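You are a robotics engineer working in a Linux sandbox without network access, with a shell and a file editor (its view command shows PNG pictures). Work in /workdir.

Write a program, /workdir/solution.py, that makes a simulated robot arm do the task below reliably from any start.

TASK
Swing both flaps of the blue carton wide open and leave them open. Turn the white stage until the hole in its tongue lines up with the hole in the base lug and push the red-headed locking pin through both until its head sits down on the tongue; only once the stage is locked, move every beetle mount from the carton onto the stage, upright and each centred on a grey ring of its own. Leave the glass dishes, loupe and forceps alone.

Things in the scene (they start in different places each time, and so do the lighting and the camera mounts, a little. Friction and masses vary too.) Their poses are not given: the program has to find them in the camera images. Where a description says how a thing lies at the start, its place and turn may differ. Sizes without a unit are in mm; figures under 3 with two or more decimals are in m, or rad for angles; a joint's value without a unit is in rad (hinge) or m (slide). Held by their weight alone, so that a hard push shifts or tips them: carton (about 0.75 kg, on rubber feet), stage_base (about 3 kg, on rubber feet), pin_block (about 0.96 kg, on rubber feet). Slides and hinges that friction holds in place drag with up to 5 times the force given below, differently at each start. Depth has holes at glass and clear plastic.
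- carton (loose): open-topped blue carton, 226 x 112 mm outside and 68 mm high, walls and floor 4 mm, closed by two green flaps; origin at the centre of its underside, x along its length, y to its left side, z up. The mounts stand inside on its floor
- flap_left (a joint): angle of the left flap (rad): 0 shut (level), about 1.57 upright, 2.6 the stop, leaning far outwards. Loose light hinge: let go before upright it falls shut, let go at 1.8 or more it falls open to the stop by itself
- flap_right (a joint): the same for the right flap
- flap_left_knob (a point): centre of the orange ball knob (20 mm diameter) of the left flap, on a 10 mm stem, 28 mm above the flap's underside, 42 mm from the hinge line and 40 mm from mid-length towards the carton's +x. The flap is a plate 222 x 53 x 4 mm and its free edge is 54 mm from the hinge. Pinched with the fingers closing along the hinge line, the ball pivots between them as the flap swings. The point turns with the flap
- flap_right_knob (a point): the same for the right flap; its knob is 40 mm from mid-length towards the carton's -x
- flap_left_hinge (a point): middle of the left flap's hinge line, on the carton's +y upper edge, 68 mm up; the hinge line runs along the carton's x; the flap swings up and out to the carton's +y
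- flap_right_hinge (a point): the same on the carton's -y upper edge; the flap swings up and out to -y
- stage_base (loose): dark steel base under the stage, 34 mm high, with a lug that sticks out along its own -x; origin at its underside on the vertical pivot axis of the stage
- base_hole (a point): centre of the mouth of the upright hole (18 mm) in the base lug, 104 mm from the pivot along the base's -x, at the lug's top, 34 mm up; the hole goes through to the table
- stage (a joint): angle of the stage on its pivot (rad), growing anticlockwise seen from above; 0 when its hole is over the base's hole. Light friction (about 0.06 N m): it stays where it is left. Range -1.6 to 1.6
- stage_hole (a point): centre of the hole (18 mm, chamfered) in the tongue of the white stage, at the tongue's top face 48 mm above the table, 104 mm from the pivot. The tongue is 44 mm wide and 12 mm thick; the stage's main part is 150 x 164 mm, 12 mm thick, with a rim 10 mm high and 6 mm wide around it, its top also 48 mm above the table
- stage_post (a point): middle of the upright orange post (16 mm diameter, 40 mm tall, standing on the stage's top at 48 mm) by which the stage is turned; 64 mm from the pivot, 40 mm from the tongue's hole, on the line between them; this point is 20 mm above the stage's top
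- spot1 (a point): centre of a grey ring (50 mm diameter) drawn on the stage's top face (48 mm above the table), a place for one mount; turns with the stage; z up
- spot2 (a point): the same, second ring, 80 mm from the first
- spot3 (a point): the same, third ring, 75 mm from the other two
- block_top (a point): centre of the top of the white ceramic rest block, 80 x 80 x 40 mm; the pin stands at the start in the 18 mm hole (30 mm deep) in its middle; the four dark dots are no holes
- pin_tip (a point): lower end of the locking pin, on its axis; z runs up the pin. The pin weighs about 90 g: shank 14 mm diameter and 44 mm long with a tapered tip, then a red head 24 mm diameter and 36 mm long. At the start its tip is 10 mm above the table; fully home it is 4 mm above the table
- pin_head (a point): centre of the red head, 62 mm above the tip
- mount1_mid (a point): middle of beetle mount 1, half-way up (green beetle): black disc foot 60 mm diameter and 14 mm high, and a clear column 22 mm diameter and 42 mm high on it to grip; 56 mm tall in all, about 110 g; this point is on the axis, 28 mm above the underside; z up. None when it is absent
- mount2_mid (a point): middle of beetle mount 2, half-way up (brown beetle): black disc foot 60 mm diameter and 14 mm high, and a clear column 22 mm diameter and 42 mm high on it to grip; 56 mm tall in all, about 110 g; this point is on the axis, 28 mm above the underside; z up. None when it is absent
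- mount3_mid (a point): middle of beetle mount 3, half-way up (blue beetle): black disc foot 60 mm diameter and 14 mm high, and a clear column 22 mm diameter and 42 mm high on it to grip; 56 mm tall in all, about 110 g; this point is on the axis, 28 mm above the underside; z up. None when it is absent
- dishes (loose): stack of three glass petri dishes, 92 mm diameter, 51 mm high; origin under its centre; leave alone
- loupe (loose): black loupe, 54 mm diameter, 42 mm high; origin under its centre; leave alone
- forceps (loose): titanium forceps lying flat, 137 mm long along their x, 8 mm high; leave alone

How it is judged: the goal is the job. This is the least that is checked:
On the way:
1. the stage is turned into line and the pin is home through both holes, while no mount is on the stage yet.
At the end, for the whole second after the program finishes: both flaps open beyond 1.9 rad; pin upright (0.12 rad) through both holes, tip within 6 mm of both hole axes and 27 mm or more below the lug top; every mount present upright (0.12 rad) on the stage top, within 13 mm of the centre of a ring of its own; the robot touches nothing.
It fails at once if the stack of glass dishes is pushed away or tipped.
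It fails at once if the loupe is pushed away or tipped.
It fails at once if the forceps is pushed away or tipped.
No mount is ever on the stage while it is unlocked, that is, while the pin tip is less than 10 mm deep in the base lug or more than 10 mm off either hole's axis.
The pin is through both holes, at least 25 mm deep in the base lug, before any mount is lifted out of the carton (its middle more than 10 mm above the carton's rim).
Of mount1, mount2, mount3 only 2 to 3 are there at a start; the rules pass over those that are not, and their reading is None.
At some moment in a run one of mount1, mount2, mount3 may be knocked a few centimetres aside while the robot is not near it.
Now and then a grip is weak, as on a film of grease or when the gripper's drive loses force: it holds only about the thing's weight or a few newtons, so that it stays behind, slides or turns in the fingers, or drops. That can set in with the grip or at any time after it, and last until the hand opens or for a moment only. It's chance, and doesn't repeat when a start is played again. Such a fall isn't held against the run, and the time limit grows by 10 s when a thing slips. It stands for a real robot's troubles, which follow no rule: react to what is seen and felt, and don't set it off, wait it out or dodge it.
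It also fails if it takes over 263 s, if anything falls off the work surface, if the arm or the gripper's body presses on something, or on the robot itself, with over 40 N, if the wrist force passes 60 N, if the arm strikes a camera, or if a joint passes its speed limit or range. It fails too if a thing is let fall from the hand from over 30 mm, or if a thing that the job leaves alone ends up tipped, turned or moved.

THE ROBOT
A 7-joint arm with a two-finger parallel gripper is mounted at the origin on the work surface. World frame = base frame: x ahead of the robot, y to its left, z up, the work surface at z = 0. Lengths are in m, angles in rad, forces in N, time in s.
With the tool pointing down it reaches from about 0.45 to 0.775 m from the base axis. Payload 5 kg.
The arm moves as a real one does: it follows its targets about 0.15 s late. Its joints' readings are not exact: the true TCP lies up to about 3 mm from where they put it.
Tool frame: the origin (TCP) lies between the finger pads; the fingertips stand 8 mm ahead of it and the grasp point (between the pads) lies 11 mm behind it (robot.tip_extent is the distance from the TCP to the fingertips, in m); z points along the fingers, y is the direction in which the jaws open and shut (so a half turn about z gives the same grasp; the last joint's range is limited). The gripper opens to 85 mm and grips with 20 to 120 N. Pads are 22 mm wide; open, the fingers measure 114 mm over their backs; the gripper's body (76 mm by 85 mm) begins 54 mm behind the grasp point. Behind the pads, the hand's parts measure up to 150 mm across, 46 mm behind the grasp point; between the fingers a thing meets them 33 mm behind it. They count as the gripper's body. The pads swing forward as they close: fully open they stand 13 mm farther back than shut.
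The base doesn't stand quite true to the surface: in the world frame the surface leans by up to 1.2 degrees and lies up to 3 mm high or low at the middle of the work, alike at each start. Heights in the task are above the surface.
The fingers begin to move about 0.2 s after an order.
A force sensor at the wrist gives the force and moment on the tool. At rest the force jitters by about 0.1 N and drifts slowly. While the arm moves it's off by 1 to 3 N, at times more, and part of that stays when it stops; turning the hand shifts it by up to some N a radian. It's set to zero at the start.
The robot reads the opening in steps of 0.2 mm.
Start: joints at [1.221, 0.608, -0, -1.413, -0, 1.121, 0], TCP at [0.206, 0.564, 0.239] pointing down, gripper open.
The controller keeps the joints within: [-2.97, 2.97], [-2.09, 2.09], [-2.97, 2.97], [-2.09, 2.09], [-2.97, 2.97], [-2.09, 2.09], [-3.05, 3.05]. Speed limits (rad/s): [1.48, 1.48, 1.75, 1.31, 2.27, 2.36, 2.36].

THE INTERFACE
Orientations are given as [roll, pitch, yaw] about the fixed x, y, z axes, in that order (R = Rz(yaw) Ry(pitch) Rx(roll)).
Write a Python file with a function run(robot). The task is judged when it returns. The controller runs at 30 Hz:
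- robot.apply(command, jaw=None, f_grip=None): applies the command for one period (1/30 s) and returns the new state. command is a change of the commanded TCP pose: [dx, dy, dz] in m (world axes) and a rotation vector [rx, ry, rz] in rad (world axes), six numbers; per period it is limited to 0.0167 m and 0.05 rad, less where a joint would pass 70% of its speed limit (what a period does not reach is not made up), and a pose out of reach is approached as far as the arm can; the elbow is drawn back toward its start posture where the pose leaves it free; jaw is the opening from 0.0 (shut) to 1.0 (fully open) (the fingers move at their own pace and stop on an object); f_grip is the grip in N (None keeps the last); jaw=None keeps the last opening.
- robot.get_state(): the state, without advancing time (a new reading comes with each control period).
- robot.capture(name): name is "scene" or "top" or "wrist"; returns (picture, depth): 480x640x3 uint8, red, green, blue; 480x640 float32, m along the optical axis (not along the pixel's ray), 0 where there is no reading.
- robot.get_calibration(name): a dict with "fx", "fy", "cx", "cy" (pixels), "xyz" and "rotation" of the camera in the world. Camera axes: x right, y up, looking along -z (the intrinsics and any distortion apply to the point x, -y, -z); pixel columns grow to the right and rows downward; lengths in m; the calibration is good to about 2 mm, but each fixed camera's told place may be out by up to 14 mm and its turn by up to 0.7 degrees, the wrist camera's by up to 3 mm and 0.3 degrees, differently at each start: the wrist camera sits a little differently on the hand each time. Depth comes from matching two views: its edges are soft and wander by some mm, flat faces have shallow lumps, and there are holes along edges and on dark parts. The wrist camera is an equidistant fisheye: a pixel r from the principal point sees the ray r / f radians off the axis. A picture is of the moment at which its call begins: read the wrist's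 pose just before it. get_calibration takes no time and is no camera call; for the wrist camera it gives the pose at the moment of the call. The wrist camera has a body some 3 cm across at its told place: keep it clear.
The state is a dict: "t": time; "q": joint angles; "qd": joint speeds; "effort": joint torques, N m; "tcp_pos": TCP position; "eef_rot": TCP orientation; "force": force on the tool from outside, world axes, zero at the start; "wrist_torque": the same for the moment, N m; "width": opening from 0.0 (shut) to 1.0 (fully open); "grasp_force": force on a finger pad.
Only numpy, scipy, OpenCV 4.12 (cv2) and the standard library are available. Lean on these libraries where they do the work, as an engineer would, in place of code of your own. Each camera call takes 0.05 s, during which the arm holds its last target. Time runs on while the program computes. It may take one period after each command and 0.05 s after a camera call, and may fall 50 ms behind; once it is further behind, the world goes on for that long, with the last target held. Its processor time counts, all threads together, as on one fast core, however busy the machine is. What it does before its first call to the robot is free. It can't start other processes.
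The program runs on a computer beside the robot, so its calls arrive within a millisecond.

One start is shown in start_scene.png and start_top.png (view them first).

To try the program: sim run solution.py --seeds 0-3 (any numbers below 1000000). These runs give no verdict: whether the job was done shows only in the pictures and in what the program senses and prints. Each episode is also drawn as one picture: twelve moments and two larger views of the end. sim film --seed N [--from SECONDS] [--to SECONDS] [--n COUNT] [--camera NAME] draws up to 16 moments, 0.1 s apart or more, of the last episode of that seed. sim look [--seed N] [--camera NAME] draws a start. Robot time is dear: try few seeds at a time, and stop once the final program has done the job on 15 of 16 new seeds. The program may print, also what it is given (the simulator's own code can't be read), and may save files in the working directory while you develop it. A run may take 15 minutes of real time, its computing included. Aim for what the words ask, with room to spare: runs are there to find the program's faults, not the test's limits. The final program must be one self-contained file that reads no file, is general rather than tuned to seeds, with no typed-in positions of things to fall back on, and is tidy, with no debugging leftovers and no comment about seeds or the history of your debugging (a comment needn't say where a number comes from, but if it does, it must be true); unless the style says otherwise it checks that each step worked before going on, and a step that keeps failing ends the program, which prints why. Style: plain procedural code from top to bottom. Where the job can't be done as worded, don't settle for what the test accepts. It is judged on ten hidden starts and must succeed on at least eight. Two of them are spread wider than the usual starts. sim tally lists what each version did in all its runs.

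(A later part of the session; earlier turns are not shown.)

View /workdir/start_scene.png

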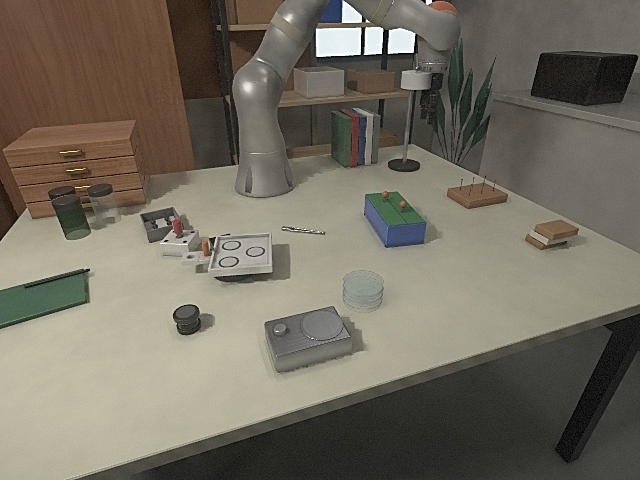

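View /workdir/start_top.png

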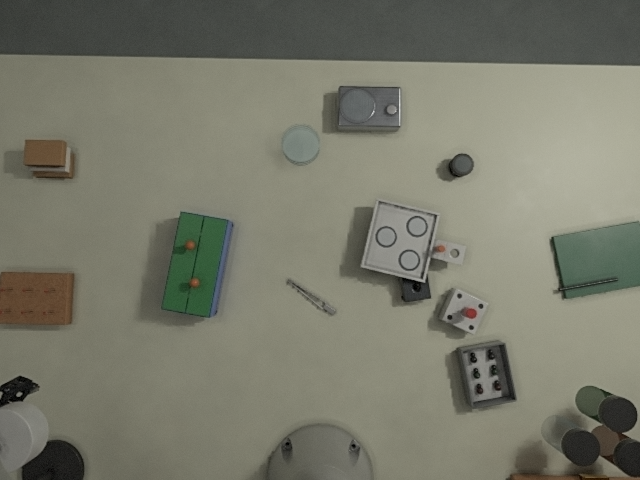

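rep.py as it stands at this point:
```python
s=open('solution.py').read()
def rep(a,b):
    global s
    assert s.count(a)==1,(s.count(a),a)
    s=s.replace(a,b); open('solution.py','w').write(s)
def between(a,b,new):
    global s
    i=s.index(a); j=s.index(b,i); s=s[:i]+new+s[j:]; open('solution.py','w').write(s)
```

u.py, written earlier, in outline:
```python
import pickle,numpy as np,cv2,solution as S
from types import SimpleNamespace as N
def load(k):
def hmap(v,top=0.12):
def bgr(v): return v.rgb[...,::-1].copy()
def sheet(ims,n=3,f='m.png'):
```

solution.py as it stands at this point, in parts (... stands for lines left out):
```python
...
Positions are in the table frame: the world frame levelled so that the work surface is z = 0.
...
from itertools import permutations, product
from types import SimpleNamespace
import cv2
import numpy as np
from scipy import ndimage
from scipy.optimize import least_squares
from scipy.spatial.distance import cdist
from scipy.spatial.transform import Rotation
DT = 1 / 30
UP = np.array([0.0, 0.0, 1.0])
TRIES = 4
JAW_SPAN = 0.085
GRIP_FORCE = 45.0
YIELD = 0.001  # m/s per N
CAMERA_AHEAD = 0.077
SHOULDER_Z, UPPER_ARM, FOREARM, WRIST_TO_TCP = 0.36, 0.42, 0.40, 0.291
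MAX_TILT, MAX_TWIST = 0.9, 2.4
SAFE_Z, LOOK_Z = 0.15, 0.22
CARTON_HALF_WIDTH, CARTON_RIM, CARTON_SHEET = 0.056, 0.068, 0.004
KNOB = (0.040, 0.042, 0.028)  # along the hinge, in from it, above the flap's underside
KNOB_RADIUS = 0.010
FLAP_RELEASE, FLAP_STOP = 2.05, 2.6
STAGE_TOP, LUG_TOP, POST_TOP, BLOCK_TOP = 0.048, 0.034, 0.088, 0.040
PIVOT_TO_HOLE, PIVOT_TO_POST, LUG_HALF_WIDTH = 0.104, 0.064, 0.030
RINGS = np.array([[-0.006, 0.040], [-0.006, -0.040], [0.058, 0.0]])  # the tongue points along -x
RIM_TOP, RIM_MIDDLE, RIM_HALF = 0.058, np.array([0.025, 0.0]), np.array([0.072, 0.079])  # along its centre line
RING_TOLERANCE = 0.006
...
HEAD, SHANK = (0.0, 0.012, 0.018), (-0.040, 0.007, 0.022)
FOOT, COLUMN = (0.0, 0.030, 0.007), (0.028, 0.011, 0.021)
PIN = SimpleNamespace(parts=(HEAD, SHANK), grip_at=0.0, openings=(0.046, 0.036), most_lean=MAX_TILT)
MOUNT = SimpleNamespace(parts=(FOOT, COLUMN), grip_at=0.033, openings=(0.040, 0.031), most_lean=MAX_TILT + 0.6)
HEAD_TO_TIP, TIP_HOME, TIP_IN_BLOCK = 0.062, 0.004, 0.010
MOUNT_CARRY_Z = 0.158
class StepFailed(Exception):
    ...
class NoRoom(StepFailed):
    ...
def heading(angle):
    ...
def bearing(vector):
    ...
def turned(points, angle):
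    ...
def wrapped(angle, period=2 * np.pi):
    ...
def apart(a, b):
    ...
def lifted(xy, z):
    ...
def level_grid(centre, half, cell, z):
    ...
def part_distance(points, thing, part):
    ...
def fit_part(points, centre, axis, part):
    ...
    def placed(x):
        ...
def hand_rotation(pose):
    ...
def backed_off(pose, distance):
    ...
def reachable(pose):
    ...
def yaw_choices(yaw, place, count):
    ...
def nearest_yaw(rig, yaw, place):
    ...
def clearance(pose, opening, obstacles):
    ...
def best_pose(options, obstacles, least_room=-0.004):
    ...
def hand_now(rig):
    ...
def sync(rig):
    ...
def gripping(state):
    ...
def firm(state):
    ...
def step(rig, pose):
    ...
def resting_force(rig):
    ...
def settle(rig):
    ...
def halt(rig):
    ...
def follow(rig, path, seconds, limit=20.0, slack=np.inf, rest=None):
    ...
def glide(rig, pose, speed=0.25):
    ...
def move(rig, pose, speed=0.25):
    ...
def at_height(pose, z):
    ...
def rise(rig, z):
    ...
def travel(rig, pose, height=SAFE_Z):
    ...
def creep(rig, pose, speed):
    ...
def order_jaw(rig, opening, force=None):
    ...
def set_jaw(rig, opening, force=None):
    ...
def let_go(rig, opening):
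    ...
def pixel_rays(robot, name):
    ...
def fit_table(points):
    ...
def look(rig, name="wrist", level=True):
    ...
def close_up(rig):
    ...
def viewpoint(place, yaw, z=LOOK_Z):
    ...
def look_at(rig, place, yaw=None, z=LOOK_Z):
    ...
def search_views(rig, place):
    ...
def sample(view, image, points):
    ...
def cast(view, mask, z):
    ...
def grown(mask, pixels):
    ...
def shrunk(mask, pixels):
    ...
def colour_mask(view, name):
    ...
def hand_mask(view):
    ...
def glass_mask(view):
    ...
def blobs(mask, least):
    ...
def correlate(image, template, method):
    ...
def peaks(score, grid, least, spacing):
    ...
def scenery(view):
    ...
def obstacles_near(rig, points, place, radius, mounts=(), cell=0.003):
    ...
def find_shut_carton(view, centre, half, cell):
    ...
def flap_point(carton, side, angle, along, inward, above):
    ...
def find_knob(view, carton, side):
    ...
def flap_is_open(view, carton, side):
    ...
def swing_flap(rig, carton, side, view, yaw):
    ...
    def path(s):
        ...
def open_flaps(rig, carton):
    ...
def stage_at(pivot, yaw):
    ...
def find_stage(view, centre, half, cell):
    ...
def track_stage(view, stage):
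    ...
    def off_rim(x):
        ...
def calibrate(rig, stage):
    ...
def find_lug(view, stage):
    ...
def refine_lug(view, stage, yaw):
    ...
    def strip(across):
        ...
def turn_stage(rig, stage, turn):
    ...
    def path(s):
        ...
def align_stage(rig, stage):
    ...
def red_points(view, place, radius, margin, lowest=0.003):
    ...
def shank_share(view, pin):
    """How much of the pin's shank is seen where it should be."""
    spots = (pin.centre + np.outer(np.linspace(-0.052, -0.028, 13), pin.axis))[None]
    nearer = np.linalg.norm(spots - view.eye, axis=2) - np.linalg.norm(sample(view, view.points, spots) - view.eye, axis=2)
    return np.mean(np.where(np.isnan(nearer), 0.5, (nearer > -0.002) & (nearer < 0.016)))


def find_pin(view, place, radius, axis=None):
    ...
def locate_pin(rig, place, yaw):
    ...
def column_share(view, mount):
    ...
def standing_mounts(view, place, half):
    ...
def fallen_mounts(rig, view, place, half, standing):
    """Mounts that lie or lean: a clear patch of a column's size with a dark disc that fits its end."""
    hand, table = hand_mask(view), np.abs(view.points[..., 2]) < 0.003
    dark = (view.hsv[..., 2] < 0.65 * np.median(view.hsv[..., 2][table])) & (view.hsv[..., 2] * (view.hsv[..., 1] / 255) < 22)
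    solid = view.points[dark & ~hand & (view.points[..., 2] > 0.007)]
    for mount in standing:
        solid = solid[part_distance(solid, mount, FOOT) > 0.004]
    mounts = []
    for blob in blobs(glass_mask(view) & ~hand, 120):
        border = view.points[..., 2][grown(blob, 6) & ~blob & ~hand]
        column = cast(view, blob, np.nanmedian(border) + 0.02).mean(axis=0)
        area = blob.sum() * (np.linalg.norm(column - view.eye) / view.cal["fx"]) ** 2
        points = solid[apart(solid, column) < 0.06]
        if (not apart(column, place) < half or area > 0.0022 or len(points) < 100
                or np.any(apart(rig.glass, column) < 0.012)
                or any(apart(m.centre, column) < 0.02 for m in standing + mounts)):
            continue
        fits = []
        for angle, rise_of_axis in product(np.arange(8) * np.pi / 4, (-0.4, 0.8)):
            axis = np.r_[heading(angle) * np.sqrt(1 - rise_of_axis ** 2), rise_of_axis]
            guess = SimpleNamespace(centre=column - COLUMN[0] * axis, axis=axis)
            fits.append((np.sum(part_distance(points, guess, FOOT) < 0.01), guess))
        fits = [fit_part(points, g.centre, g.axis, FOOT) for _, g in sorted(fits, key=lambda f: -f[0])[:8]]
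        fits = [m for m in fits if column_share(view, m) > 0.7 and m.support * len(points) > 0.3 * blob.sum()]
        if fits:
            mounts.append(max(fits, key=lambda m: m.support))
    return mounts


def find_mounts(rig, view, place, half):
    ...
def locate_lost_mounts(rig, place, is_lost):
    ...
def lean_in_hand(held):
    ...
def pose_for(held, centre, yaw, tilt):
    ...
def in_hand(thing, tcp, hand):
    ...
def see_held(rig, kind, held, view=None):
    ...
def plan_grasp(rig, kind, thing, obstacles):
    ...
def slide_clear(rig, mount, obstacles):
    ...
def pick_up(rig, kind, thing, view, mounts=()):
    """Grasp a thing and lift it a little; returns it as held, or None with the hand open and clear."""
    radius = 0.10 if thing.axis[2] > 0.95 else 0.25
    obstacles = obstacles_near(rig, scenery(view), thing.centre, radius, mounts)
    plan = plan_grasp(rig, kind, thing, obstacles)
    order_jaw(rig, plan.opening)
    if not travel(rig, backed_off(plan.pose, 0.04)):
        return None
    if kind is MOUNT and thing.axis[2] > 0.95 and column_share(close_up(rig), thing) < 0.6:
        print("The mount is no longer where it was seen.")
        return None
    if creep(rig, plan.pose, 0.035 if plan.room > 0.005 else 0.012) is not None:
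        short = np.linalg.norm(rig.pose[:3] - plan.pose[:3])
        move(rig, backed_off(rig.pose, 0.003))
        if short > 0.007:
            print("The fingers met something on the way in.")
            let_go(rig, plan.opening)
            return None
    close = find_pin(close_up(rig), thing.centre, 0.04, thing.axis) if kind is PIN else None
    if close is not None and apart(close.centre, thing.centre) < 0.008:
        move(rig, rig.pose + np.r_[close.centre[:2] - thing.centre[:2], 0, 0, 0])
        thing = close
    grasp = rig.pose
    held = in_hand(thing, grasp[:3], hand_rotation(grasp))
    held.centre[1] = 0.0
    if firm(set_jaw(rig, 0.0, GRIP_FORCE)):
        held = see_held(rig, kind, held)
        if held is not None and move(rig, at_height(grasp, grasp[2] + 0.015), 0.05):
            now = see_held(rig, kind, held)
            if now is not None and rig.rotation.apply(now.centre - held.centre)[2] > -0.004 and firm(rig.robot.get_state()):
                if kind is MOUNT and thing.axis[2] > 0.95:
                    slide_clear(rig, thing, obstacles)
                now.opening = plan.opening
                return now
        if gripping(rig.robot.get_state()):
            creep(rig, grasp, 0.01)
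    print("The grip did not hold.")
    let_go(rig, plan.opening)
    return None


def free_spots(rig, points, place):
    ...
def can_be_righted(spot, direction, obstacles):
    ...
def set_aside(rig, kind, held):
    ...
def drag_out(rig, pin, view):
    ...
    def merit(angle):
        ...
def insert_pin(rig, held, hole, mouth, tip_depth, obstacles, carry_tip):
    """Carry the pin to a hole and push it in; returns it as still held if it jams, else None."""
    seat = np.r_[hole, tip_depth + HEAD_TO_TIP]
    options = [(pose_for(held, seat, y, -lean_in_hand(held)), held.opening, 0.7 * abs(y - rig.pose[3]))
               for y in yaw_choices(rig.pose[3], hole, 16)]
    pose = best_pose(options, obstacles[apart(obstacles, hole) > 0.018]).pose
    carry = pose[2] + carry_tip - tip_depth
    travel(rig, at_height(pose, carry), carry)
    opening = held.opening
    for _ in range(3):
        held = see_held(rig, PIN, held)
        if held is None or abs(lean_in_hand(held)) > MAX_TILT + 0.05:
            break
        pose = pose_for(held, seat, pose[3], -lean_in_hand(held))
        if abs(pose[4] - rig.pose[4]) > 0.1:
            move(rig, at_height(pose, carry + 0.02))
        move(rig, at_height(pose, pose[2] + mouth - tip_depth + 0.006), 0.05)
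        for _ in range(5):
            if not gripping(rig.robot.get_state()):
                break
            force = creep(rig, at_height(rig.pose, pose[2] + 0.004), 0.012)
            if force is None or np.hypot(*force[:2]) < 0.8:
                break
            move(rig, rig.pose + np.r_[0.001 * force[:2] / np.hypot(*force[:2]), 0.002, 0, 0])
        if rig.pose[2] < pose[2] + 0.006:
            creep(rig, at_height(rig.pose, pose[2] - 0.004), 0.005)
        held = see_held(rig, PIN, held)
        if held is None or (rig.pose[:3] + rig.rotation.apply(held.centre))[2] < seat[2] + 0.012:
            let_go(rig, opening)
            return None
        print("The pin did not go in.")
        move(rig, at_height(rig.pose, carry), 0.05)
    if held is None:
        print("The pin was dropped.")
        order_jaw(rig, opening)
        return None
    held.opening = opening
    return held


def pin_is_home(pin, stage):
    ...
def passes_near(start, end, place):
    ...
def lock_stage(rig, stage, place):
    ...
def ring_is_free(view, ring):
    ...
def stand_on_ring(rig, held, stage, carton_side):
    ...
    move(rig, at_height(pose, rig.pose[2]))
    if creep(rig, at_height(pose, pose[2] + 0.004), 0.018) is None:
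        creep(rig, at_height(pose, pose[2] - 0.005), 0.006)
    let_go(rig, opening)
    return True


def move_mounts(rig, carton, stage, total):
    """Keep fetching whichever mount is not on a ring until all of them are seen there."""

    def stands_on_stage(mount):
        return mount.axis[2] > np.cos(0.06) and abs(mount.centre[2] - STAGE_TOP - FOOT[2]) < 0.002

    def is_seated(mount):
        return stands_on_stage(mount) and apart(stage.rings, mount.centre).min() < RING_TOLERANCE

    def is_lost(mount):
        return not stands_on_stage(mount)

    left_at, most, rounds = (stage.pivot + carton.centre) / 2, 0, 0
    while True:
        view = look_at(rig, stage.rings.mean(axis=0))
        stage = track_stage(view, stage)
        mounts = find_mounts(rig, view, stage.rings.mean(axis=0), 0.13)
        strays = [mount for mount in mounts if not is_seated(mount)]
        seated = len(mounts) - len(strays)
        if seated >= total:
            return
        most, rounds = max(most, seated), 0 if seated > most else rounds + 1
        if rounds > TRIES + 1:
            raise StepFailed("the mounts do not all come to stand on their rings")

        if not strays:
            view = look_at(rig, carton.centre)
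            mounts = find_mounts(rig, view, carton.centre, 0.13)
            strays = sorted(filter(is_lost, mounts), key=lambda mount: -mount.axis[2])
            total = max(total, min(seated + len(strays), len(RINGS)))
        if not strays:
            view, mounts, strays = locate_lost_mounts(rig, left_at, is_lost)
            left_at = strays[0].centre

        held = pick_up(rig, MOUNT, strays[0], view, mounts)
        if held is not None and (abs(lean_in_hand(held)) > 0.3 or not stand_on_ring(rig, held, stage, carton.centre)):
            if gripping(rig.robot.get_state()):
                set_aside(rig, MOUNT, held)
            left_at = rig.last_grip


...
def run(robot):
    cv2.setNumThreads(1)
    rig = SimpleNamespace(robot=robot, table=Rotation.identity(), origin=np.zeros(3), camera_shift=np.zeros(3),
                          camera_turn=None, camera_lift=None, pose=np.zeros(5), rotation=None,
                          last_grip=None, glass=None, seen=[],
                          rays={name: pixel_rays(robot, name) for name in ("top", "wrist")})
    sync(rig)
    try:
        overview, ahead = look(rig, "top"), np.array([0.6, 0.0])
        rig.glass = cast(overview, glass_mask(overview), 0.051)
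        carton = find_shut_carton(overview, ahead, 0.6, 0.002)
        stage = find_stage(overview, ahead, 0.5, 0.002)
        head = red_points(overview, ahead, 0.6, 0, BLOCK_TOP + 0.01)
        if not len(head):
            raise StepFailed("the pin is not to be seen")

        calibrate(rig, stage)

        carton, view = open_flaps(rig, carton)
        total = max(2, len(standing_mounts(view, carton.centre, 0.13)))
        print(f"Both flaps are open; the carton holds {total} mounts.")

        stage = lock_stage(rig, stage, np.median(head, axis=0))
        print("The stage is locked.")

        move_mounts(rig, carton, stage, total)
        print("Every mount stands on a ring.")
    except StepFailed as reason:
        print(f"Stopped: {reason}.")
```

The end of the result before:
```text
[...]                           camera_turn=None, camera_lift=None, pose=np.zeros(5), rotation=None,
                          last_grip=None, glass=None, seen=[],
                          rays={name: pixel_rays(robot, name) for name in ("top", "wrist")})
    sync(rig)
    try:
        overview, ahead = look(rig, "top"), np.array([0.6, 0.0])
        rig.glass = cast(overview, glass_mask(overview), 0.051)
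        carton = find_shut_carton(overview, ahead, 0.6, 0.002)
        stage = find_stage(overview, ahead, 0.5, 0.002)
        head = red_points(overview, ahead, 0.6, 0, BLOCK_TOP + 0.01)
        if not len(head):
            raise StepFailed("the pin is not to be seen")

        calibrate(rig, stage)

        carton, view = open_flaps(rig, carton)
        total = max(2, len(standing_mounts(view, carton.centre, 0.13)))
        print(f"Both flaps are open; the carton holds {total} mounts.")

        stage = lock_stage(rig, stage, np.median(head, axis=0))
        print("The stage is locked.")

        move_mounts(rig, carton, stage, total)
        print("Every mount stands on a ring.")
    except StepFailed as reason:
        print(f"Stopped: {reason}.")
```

```bash
cd /workdir; python3 - <<'E'
from rep import *
rep('''    nearer = np.linalg.norm(spots - view.eye, axis=2) - np.linalg.norm(sample(view, view.points, spots) - view.eye, axis=2)
''','''    seen = sample(view, view.points, spots)
    nearer = np.linalg.norm(spots - view.eye, axis=2) - np.linalg.norm(seen - view.eye, axis=2)
''')
rep('''    dark = (view.hsv[..., 2] < 0.65 * np.median(view.hsv[..., 2][table])) & (view.hsv[..., 2] * (view.hsv[..., 1] / 255) < 22)
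''','''    brightness = view.hsv[..., 2]
    dark = (brightness < 0.65 * np.median(brightness[table])) & (np.ptp(view.rgb, axis=2) < 22)
''')
rep("or area > 0.0022 or","or not 0.0003 < area < 0.0022 or")
rep('''            if now is not None and rig.rotation.apply(now.centre - held.centre)[2] > -0.004 and firm(rig.robot.get_state()):
''','''            came_along = now is not None and rig.rotation.apply(now.centre - held.centre)[2] > -0.004
            if came_along and firm(rig.robot.get_state()):
''')
rep('''    """Carry the pin to a hole and push it in; returns it as still held if it jams, else None."""
''','''    """Carry the pin to a hole and push it in, edging the way that any side force points.

    Returns the pin as still held if it will not go in, or None once it has left the hand.
    """
''')
rep('''        print(f"Both flaps are open; the carton holds {total} mounts.")''','''        print("Both flaps are open.")''')
rep('''        print("Every mount stands on a ring.")''','''        print(f"All {total} mounts stand on rings of their own.")''')
rep("        move_mounts(rig, carton, stage, total)\n","        total = move_mounts(rig, carton, stage, total)\n")
rep("        if seated >= total:\n            return\n","        if seated >= total:\n            return seated\n")
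rep("until all of them are seen there.","until all are seen there; returns their number.")
E
python3 -m pyflakes solution.py 2>/dev/null; md5sum solution.py; sim run solution.py --seeds 100-107 | tee f1.txt
```

```text
f2dc9d9e84793d6a4cffeba6d17647b4  solution.py
seed 100: ran (111.67 s, 0.62 s of it while the program computed)
  peaks (forces smoothed over 0.04 s; joint_speed as a share of its limit): {'wrist_N': 12.43, 'joint_speed': 0.7}
  printed:
    Both flaps are open.
    The stage is locked.
    All 3 mounts stand on rings of their own.
seed 101: ran (87.86 s, 0.59 s of it while the program computed)
  peaks (forces smoothed over 0.04 s; joint_speed as a share of its limit): {'wrist_N': 10.5, 'joint_speed': 0.69}
  printed:
    Both flaps are open.
    The stage is locked.
    All 2 mounts stand on rings of their own.
seed 102: ran (88.34 s, 0.34 s of it while the program computed)
  peaks (forces smoothed over 0.04 s; joint_speed as a share of its limit): {'wrist_N': 15.64, 'joint_speed': 0.69}
  printed:
    Both flaps are open.
    The stage is locked.
    All 2 mounts stand on rings of their own.
seed 103: ran (110.46 s, 0.68 s of it while the program computed)
  peaks (forces smoothed over 0.04 s; joint_speed as a share of its limit): {'wrist_N': 12.33, 'joint_speed': 0.7}
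  printed:
    Both flaps are open.
    The stage is locked.
    All 3 mounts stand on rings of their own.
seed 104: ran (88.58 s, 0.44 s of it while the program computed)
  peaks (forces smoothed over 0.04 s; joint_speed as a share of its limit): {'wrist_N': 10.64, 'joint_speed': 0.69}
  printed:
    Both flaps are open.
    The stage is locked.
    All 2 mounts stand on rings of their own.
seed 105: ran (91.19 s, 0.49 s of it while the program computed)
  peaks (forces smoothed over 0.04 s; joint_speed as a share of its limit): {'wrist_N': 10.87, 'joint_speed': 0.68}
  printed:
    Both flaps are open.
    The stage is locked.
    All 2 mounts stand on rings of their own.
seed 106: ran (100.87 s, 0.62 s of it while the program computed)
  peaks (forces smoothed over 0.04 s; joint_speed as a share of its limit): {'wrist_N': 11.76, 'joint_speed': 0.7}
  printed:
    Both flaps are open.
    The stage is locked.
    All 3 mounts stand on rings of their own.
seed 107: ran (109.75 s, 0.6 s of it while the program computed)
  peaks (forces smoothed over 0.04 s; joint_speed as a share of its limit): {'wrist_N': 14.53, 'joint_speed': 0.7}
  printed:
    Both flaps are open.
    The stage is locked.
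    All 3 mounts stand on rings of their own.
seed 100 drawn, picture: /workdir/pics/film_46_100.png
seed 101 drawn, picture: /workdir/pics/film_46_101.png
seed 102 drawn, picture: /workdir/pics/film_46_102.png
seed 103 drawn, picture: /workdir/pics/film_46_103.png
seed 104 drawn, picture: /workdir/pics/film_46_104.png
seed 105 drawn, picture: /workdir/pics/film_46_105.png
seed 106 drawn, picture: /workdir/pics/film_46_106.png
seed 107 drawn, picture: /workdir/pics/film_46_107.png
8 run
```

```bash
cd /workdir; sim run solution.py --seeds 108-115 | tee f2.txt | grep -v drawn; cat > ends.py <<'E'
import cv2,glob,sys,numpy as np
for name,seeds in (('m.png',range(100,108)),('m2.png',range(108,116))):
    ims=[]
    for s in seeds:
        f=sorted(glob.glob(f'pics/film_*_{s}.png'))[-1]; im=cv2.imread(f)[675:]; im=np.hstack([im[:330,60:540],im[70:400,680:1100]]); cv2.putText(im,str(s),(5,320),0,.8,(0,255,255),2); ims.append(im)
    cv2.imwrite(name,np.vstack([np.hstack(ims[i:i+2]) for i in range(0,8,2)]))
E
python3 ends.py
```

View /workdir/m.png

View /workdir/m2.png

```text
seed 108: ran (110.97 s, 1.32 s of it while the program computed)
  peaks (forces smoothed over 0.04 s; joint_speed as a share of its limit): {'wrist_N': 14.24, 'joint_speed': 0.7}
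  printed:
    Both flaps are open.
    The stage is locked.
    All 3 mounts stand on rings of their own.
seed 109: ran (91.29 s, 1.52 s of it while the program computed)
  peaks (forces smoothed over 0.04 s; joint_speed as a share of its limit): {'wrist_N': 11.61, 'joint_speed': 0.7}
  printed:
    Both flaps are open.
    The stage is locked.
    All 2 mounts stand on rings of their own.
seed 110: ran (115.52 s, 1.02 s of it while the program computed)
  peaks (forces smoothed over 0.04 s; joint_speed as a share of its limit): {'wrist_N': 12.5, 'joint_speed': 0.7}
  printed:
    Both flaps are open.
    The stage is locked.
    The grip did not hold.
    All 3 mounts stand on rings of their own.
seed 111: ran (123.38 s, 0.75 s of it while the program computed)
  peaks (forces smoothed over 0.04 s; joint_speed as a share of its limit): {'wrist_N': 12.62, 'joint_speed': 0.69}
  printed:
    Both flaps are open.
    The stage is locked.
    The grip did not hold.
    All 3 mounts stand on rings of their own.
seed 112: ran (112.07 s, 0.22 s of it while the program computed)
  peaks (forces smoothed over 0.04 s; joint_speed as a share of its limit): {'wrist_N': 11.52, 'joint_speed': 0.7}
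  printed:
    Both flaps are open.
    The grip did not hold.
    The stage is locked.
    The grip did not hold.
    All 2 mounts stand on rings of their own.
seed 113: ran (96.65 s, 0.38 s of it while the program computed)
  peaks (forces smoothed over 0.04 s; joint_speed as a share of its limit): {'wrist_N': 11.55, 'joint_speed': 0.7}
  printed:
    Both flaps are open.
    The grip did not hold.
    The stage is locked.
    All 2 mounts stand on rings of their own.
seed 114: ran (90.55 s, 0.55 s of it while the program computed)
  peaks (forces smoothed over 0.04 s; joint_speed as a share of its limit): {'wrist_N': 14.12, 'joint_speed': 0.69}
  printed:
    Both flaps are open.
    The stage is locked.
    All 2 mounts stand on rings of their own.
seed 115: ran (90.0 s, 0.33 s of it while the program computed)
  peaks (forces smoothed over 0.04 s; joint_speed as a share of its limit): {'wrist_N': 13.93, 'joint_speed': 0.7}
  printed:
    Both flaps are open.
    The stage is locked.
    All 2 mounts stand on rings of their own.
8 run
```

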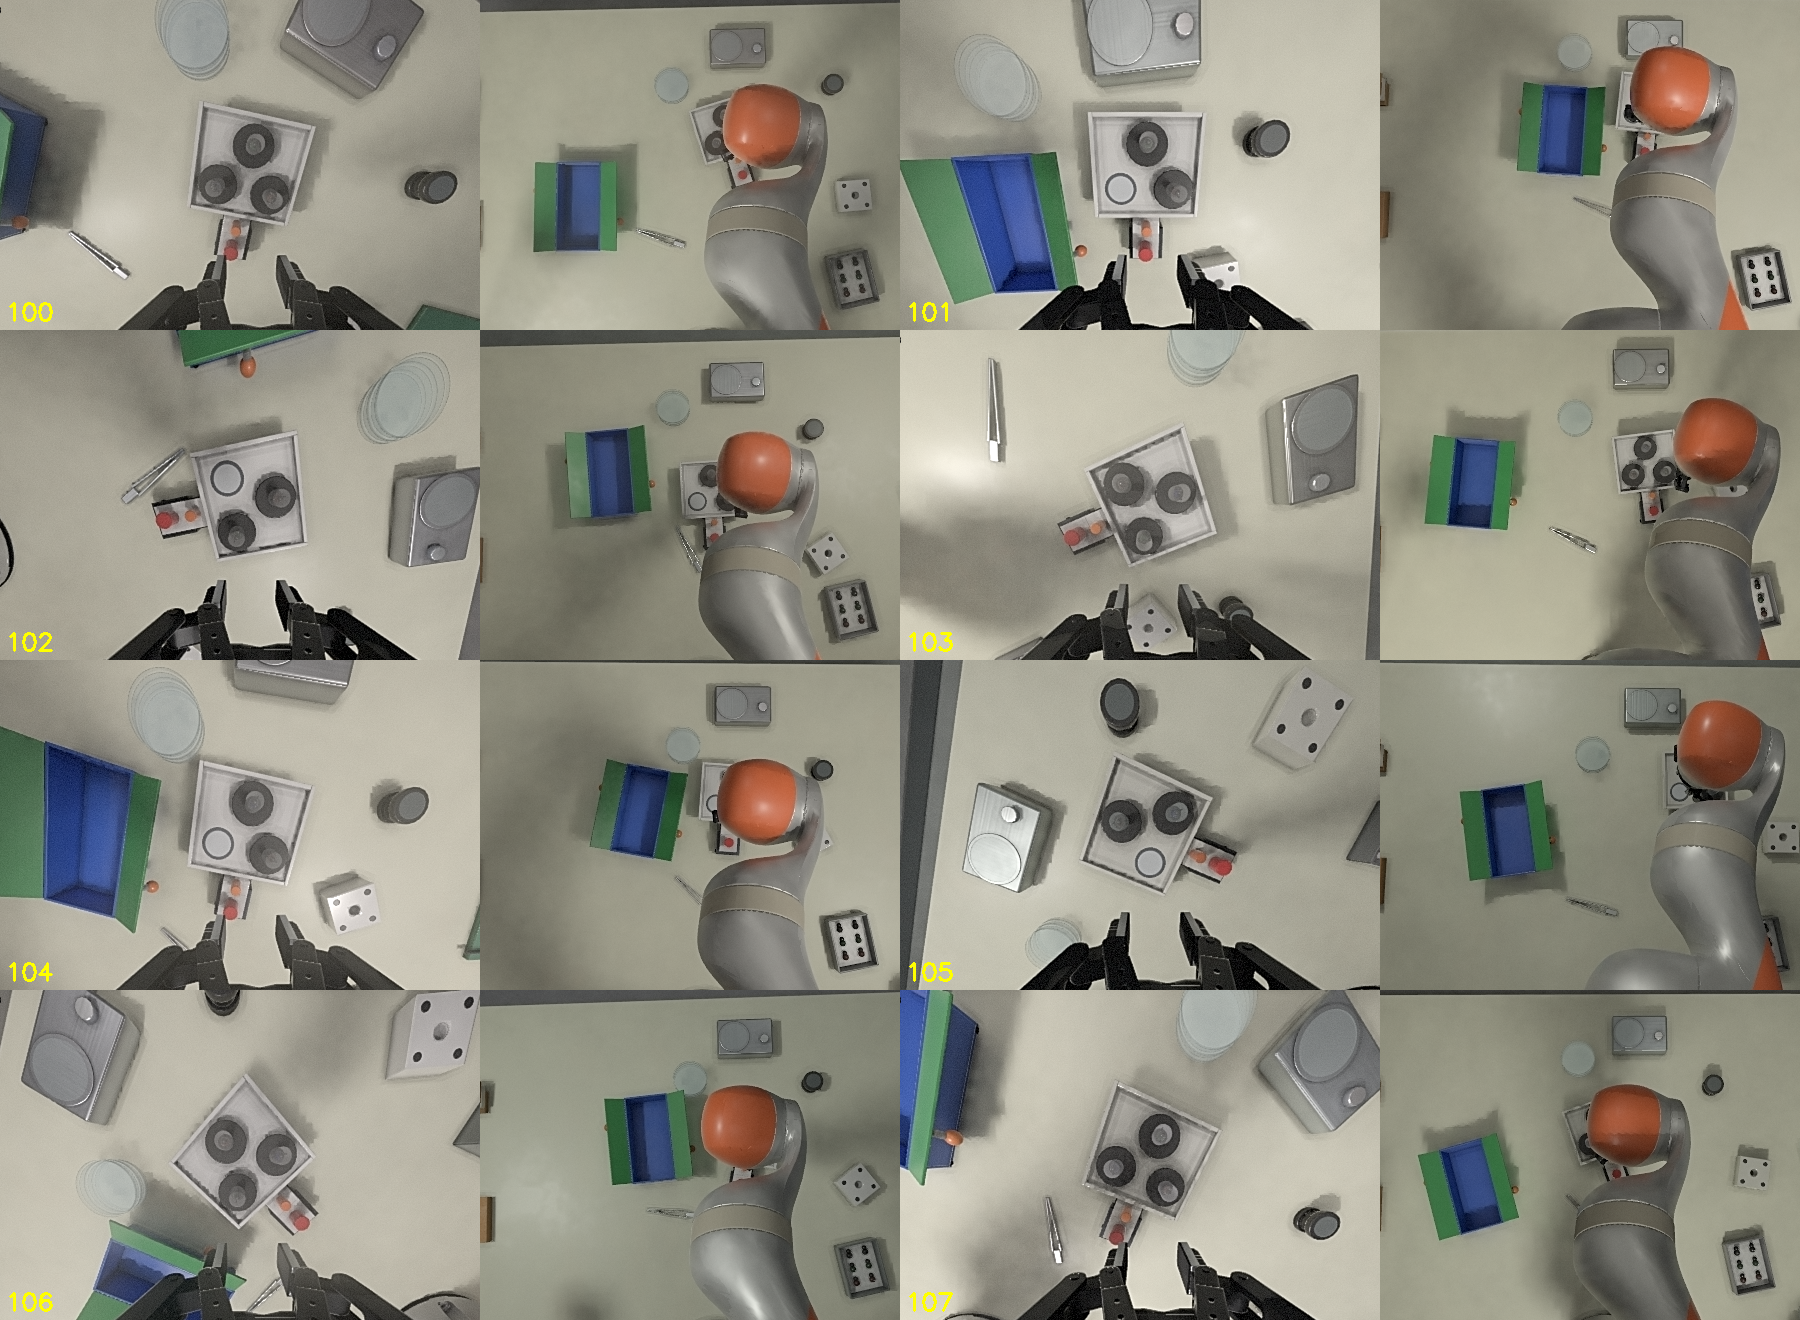

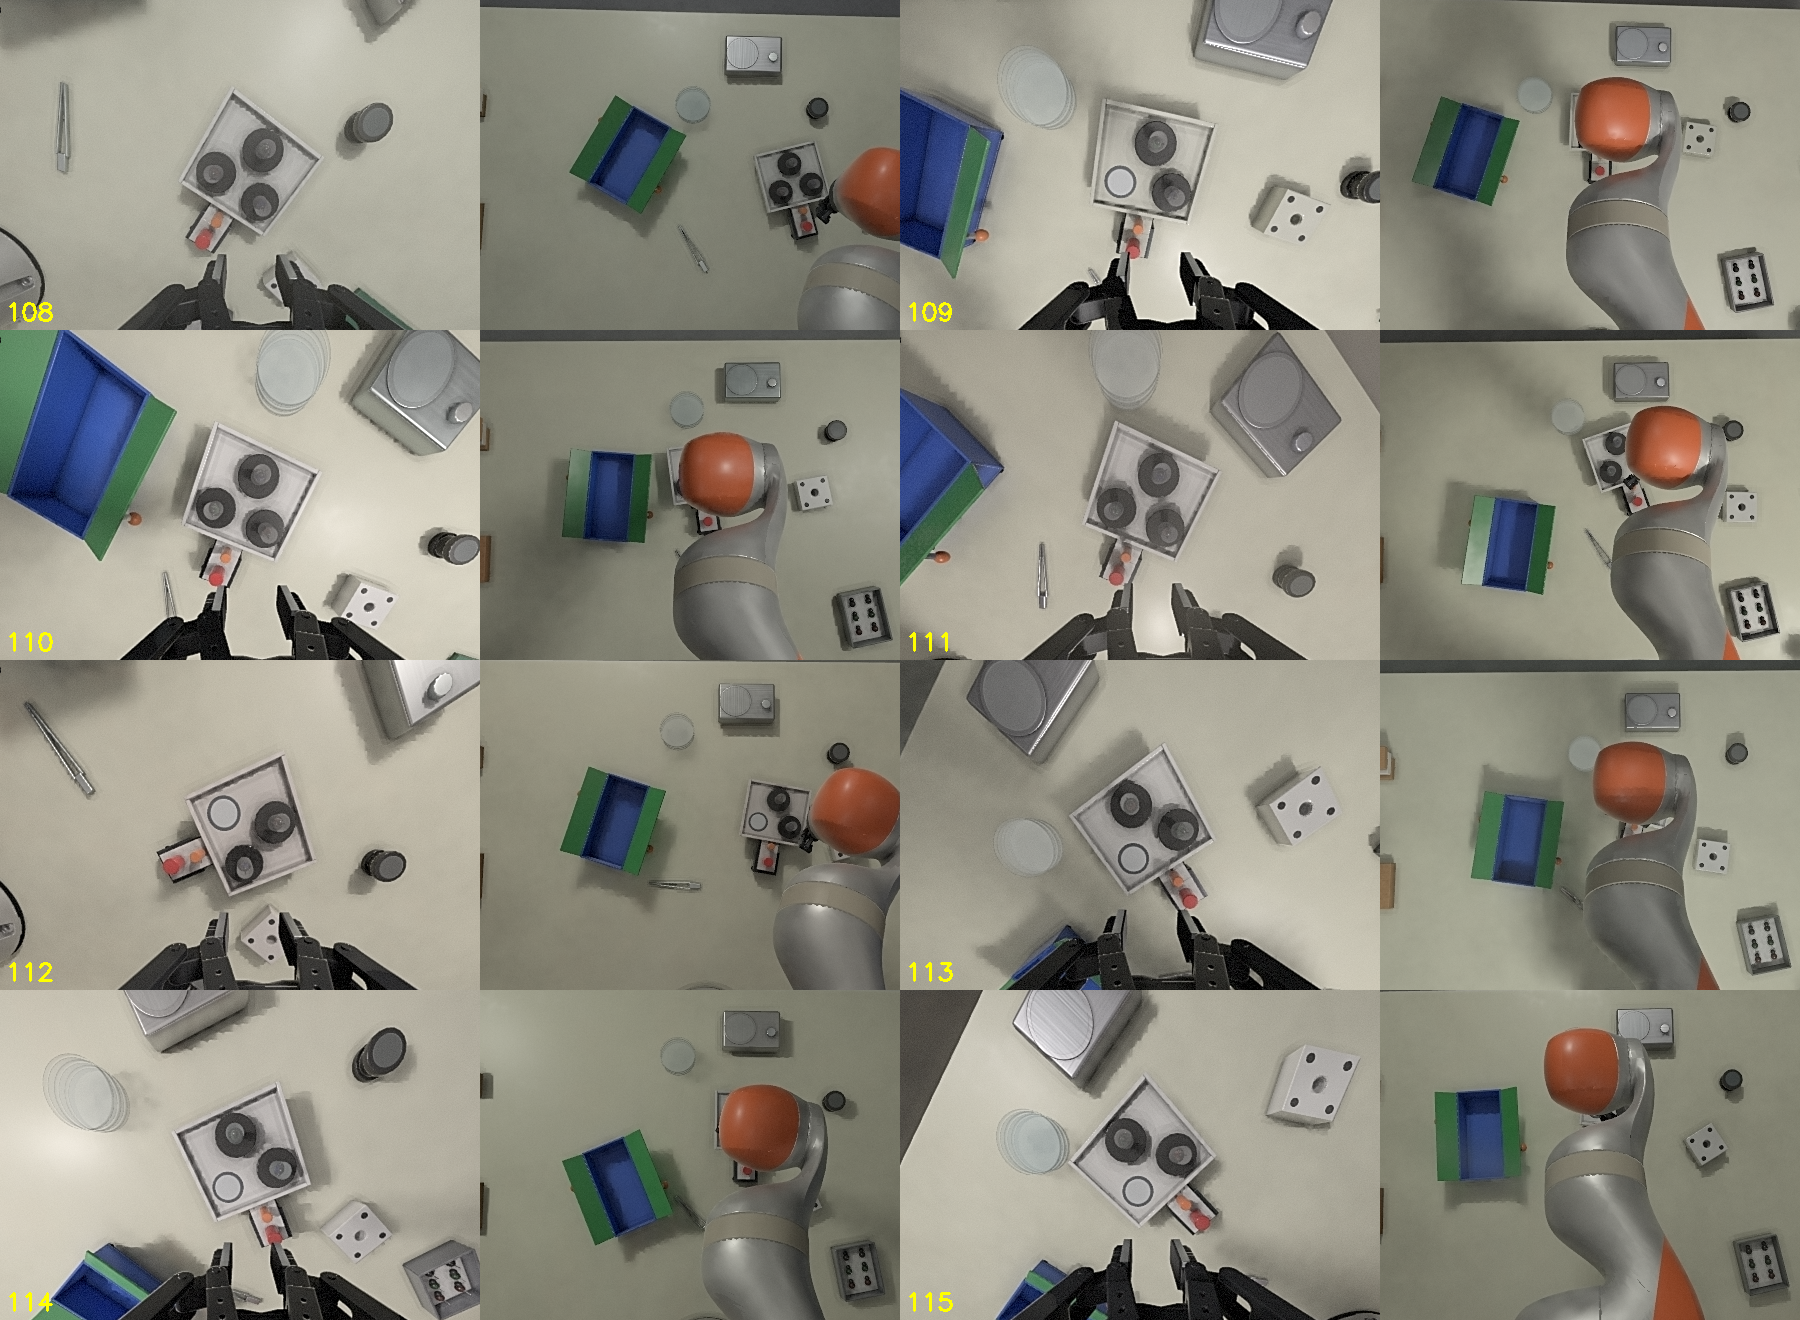

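```bash
cd /workdir; python3 -c "
from u import *
for k,ix in (('d594',(29,35,38,39)),('5e72',(39,40)),('7cea',(45,))):
  l,v=load(k); rig=N(glass=S.cast(v[0],S.glass_mask(v[0]),.051))
  for i in ix: print(k,i,[(m.centre.round(3),m.axis.round(2)) for m in S.find_mounts(rig,v[i],v[i].eye,.3) if m.axis is not S.UP])
"; md5sum solution.py; grep -n -i -E "seed|open\(|pickle|debug" solution.py; sim tally | tail -8
```

```text
d594 29 [(array([0.657, 0.028, 0.078]), array([-0.91,  0.04, -0.41]))]
d594 35 [(array([0.657, 0.028, 0.078]), array([-0.91,  0.02, -0.41]))]
d594 38 [(array([ 0.628, -0.206,  0.029]), array([-0.3 , -0.87, -0.4 ]))]
d594 39 [(array([ 0.627, -0.206,  0.03 ]), array([-0.29, -0.87, -0.41]))]
5e72 39 [(array([0.606, 0.186, 0.029]), array([ 0.24, -0.88, -0.41]))]
5e72 40 [(array([0.605, 0.187, 0.03 ]), array([ 0.23, -0.89, -0.4 ]))]
7cea 45 [(array([ 0.528, -0.021,  0.064]), array([-0.01,  0.01,  1.  ]))]
f2dc9d9e84793d6a4cffeba6d17647b4  solution.py
524:def flap_is_open(view, carton, side):
565:            if flap_is_open(view, carton, side):
version 1, probe.py: 1 runs, on seeds 1; peak wrist force 2 N, highest fall 0 mm, largest shift of a thing to be left alone 0 mm
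version 2, dev.py: 8 runs, on seeds 1-3; peak wrist force 25 N, highest fall 0 mm, largest shift of a thing to be left alone 0 mm
version 3, dev.py: 5 runs, on seeds 1-2; peak wrist force 28 N, highest fall 0 mm, largest shift of a thing to be left alone 0 mm
version 4, dev.py: 22 runs, on seeds 3-16; peak wrist force 62 N, highest fall 91 mm, largest shift of a thing to be left alone 15 mm
version 5, dev.py: 2 runs, on seeds 14,17; peak wrist force 22 N, highest fall 79 mm, largest shift of a thing to be left alone 0 mm
version 6, solution.py as it stands: 16 runs, on seeds 100-115; peak wrist force 16 N, highest fall 0 mm, largest shift of a thing to be left alone 0 mm
```

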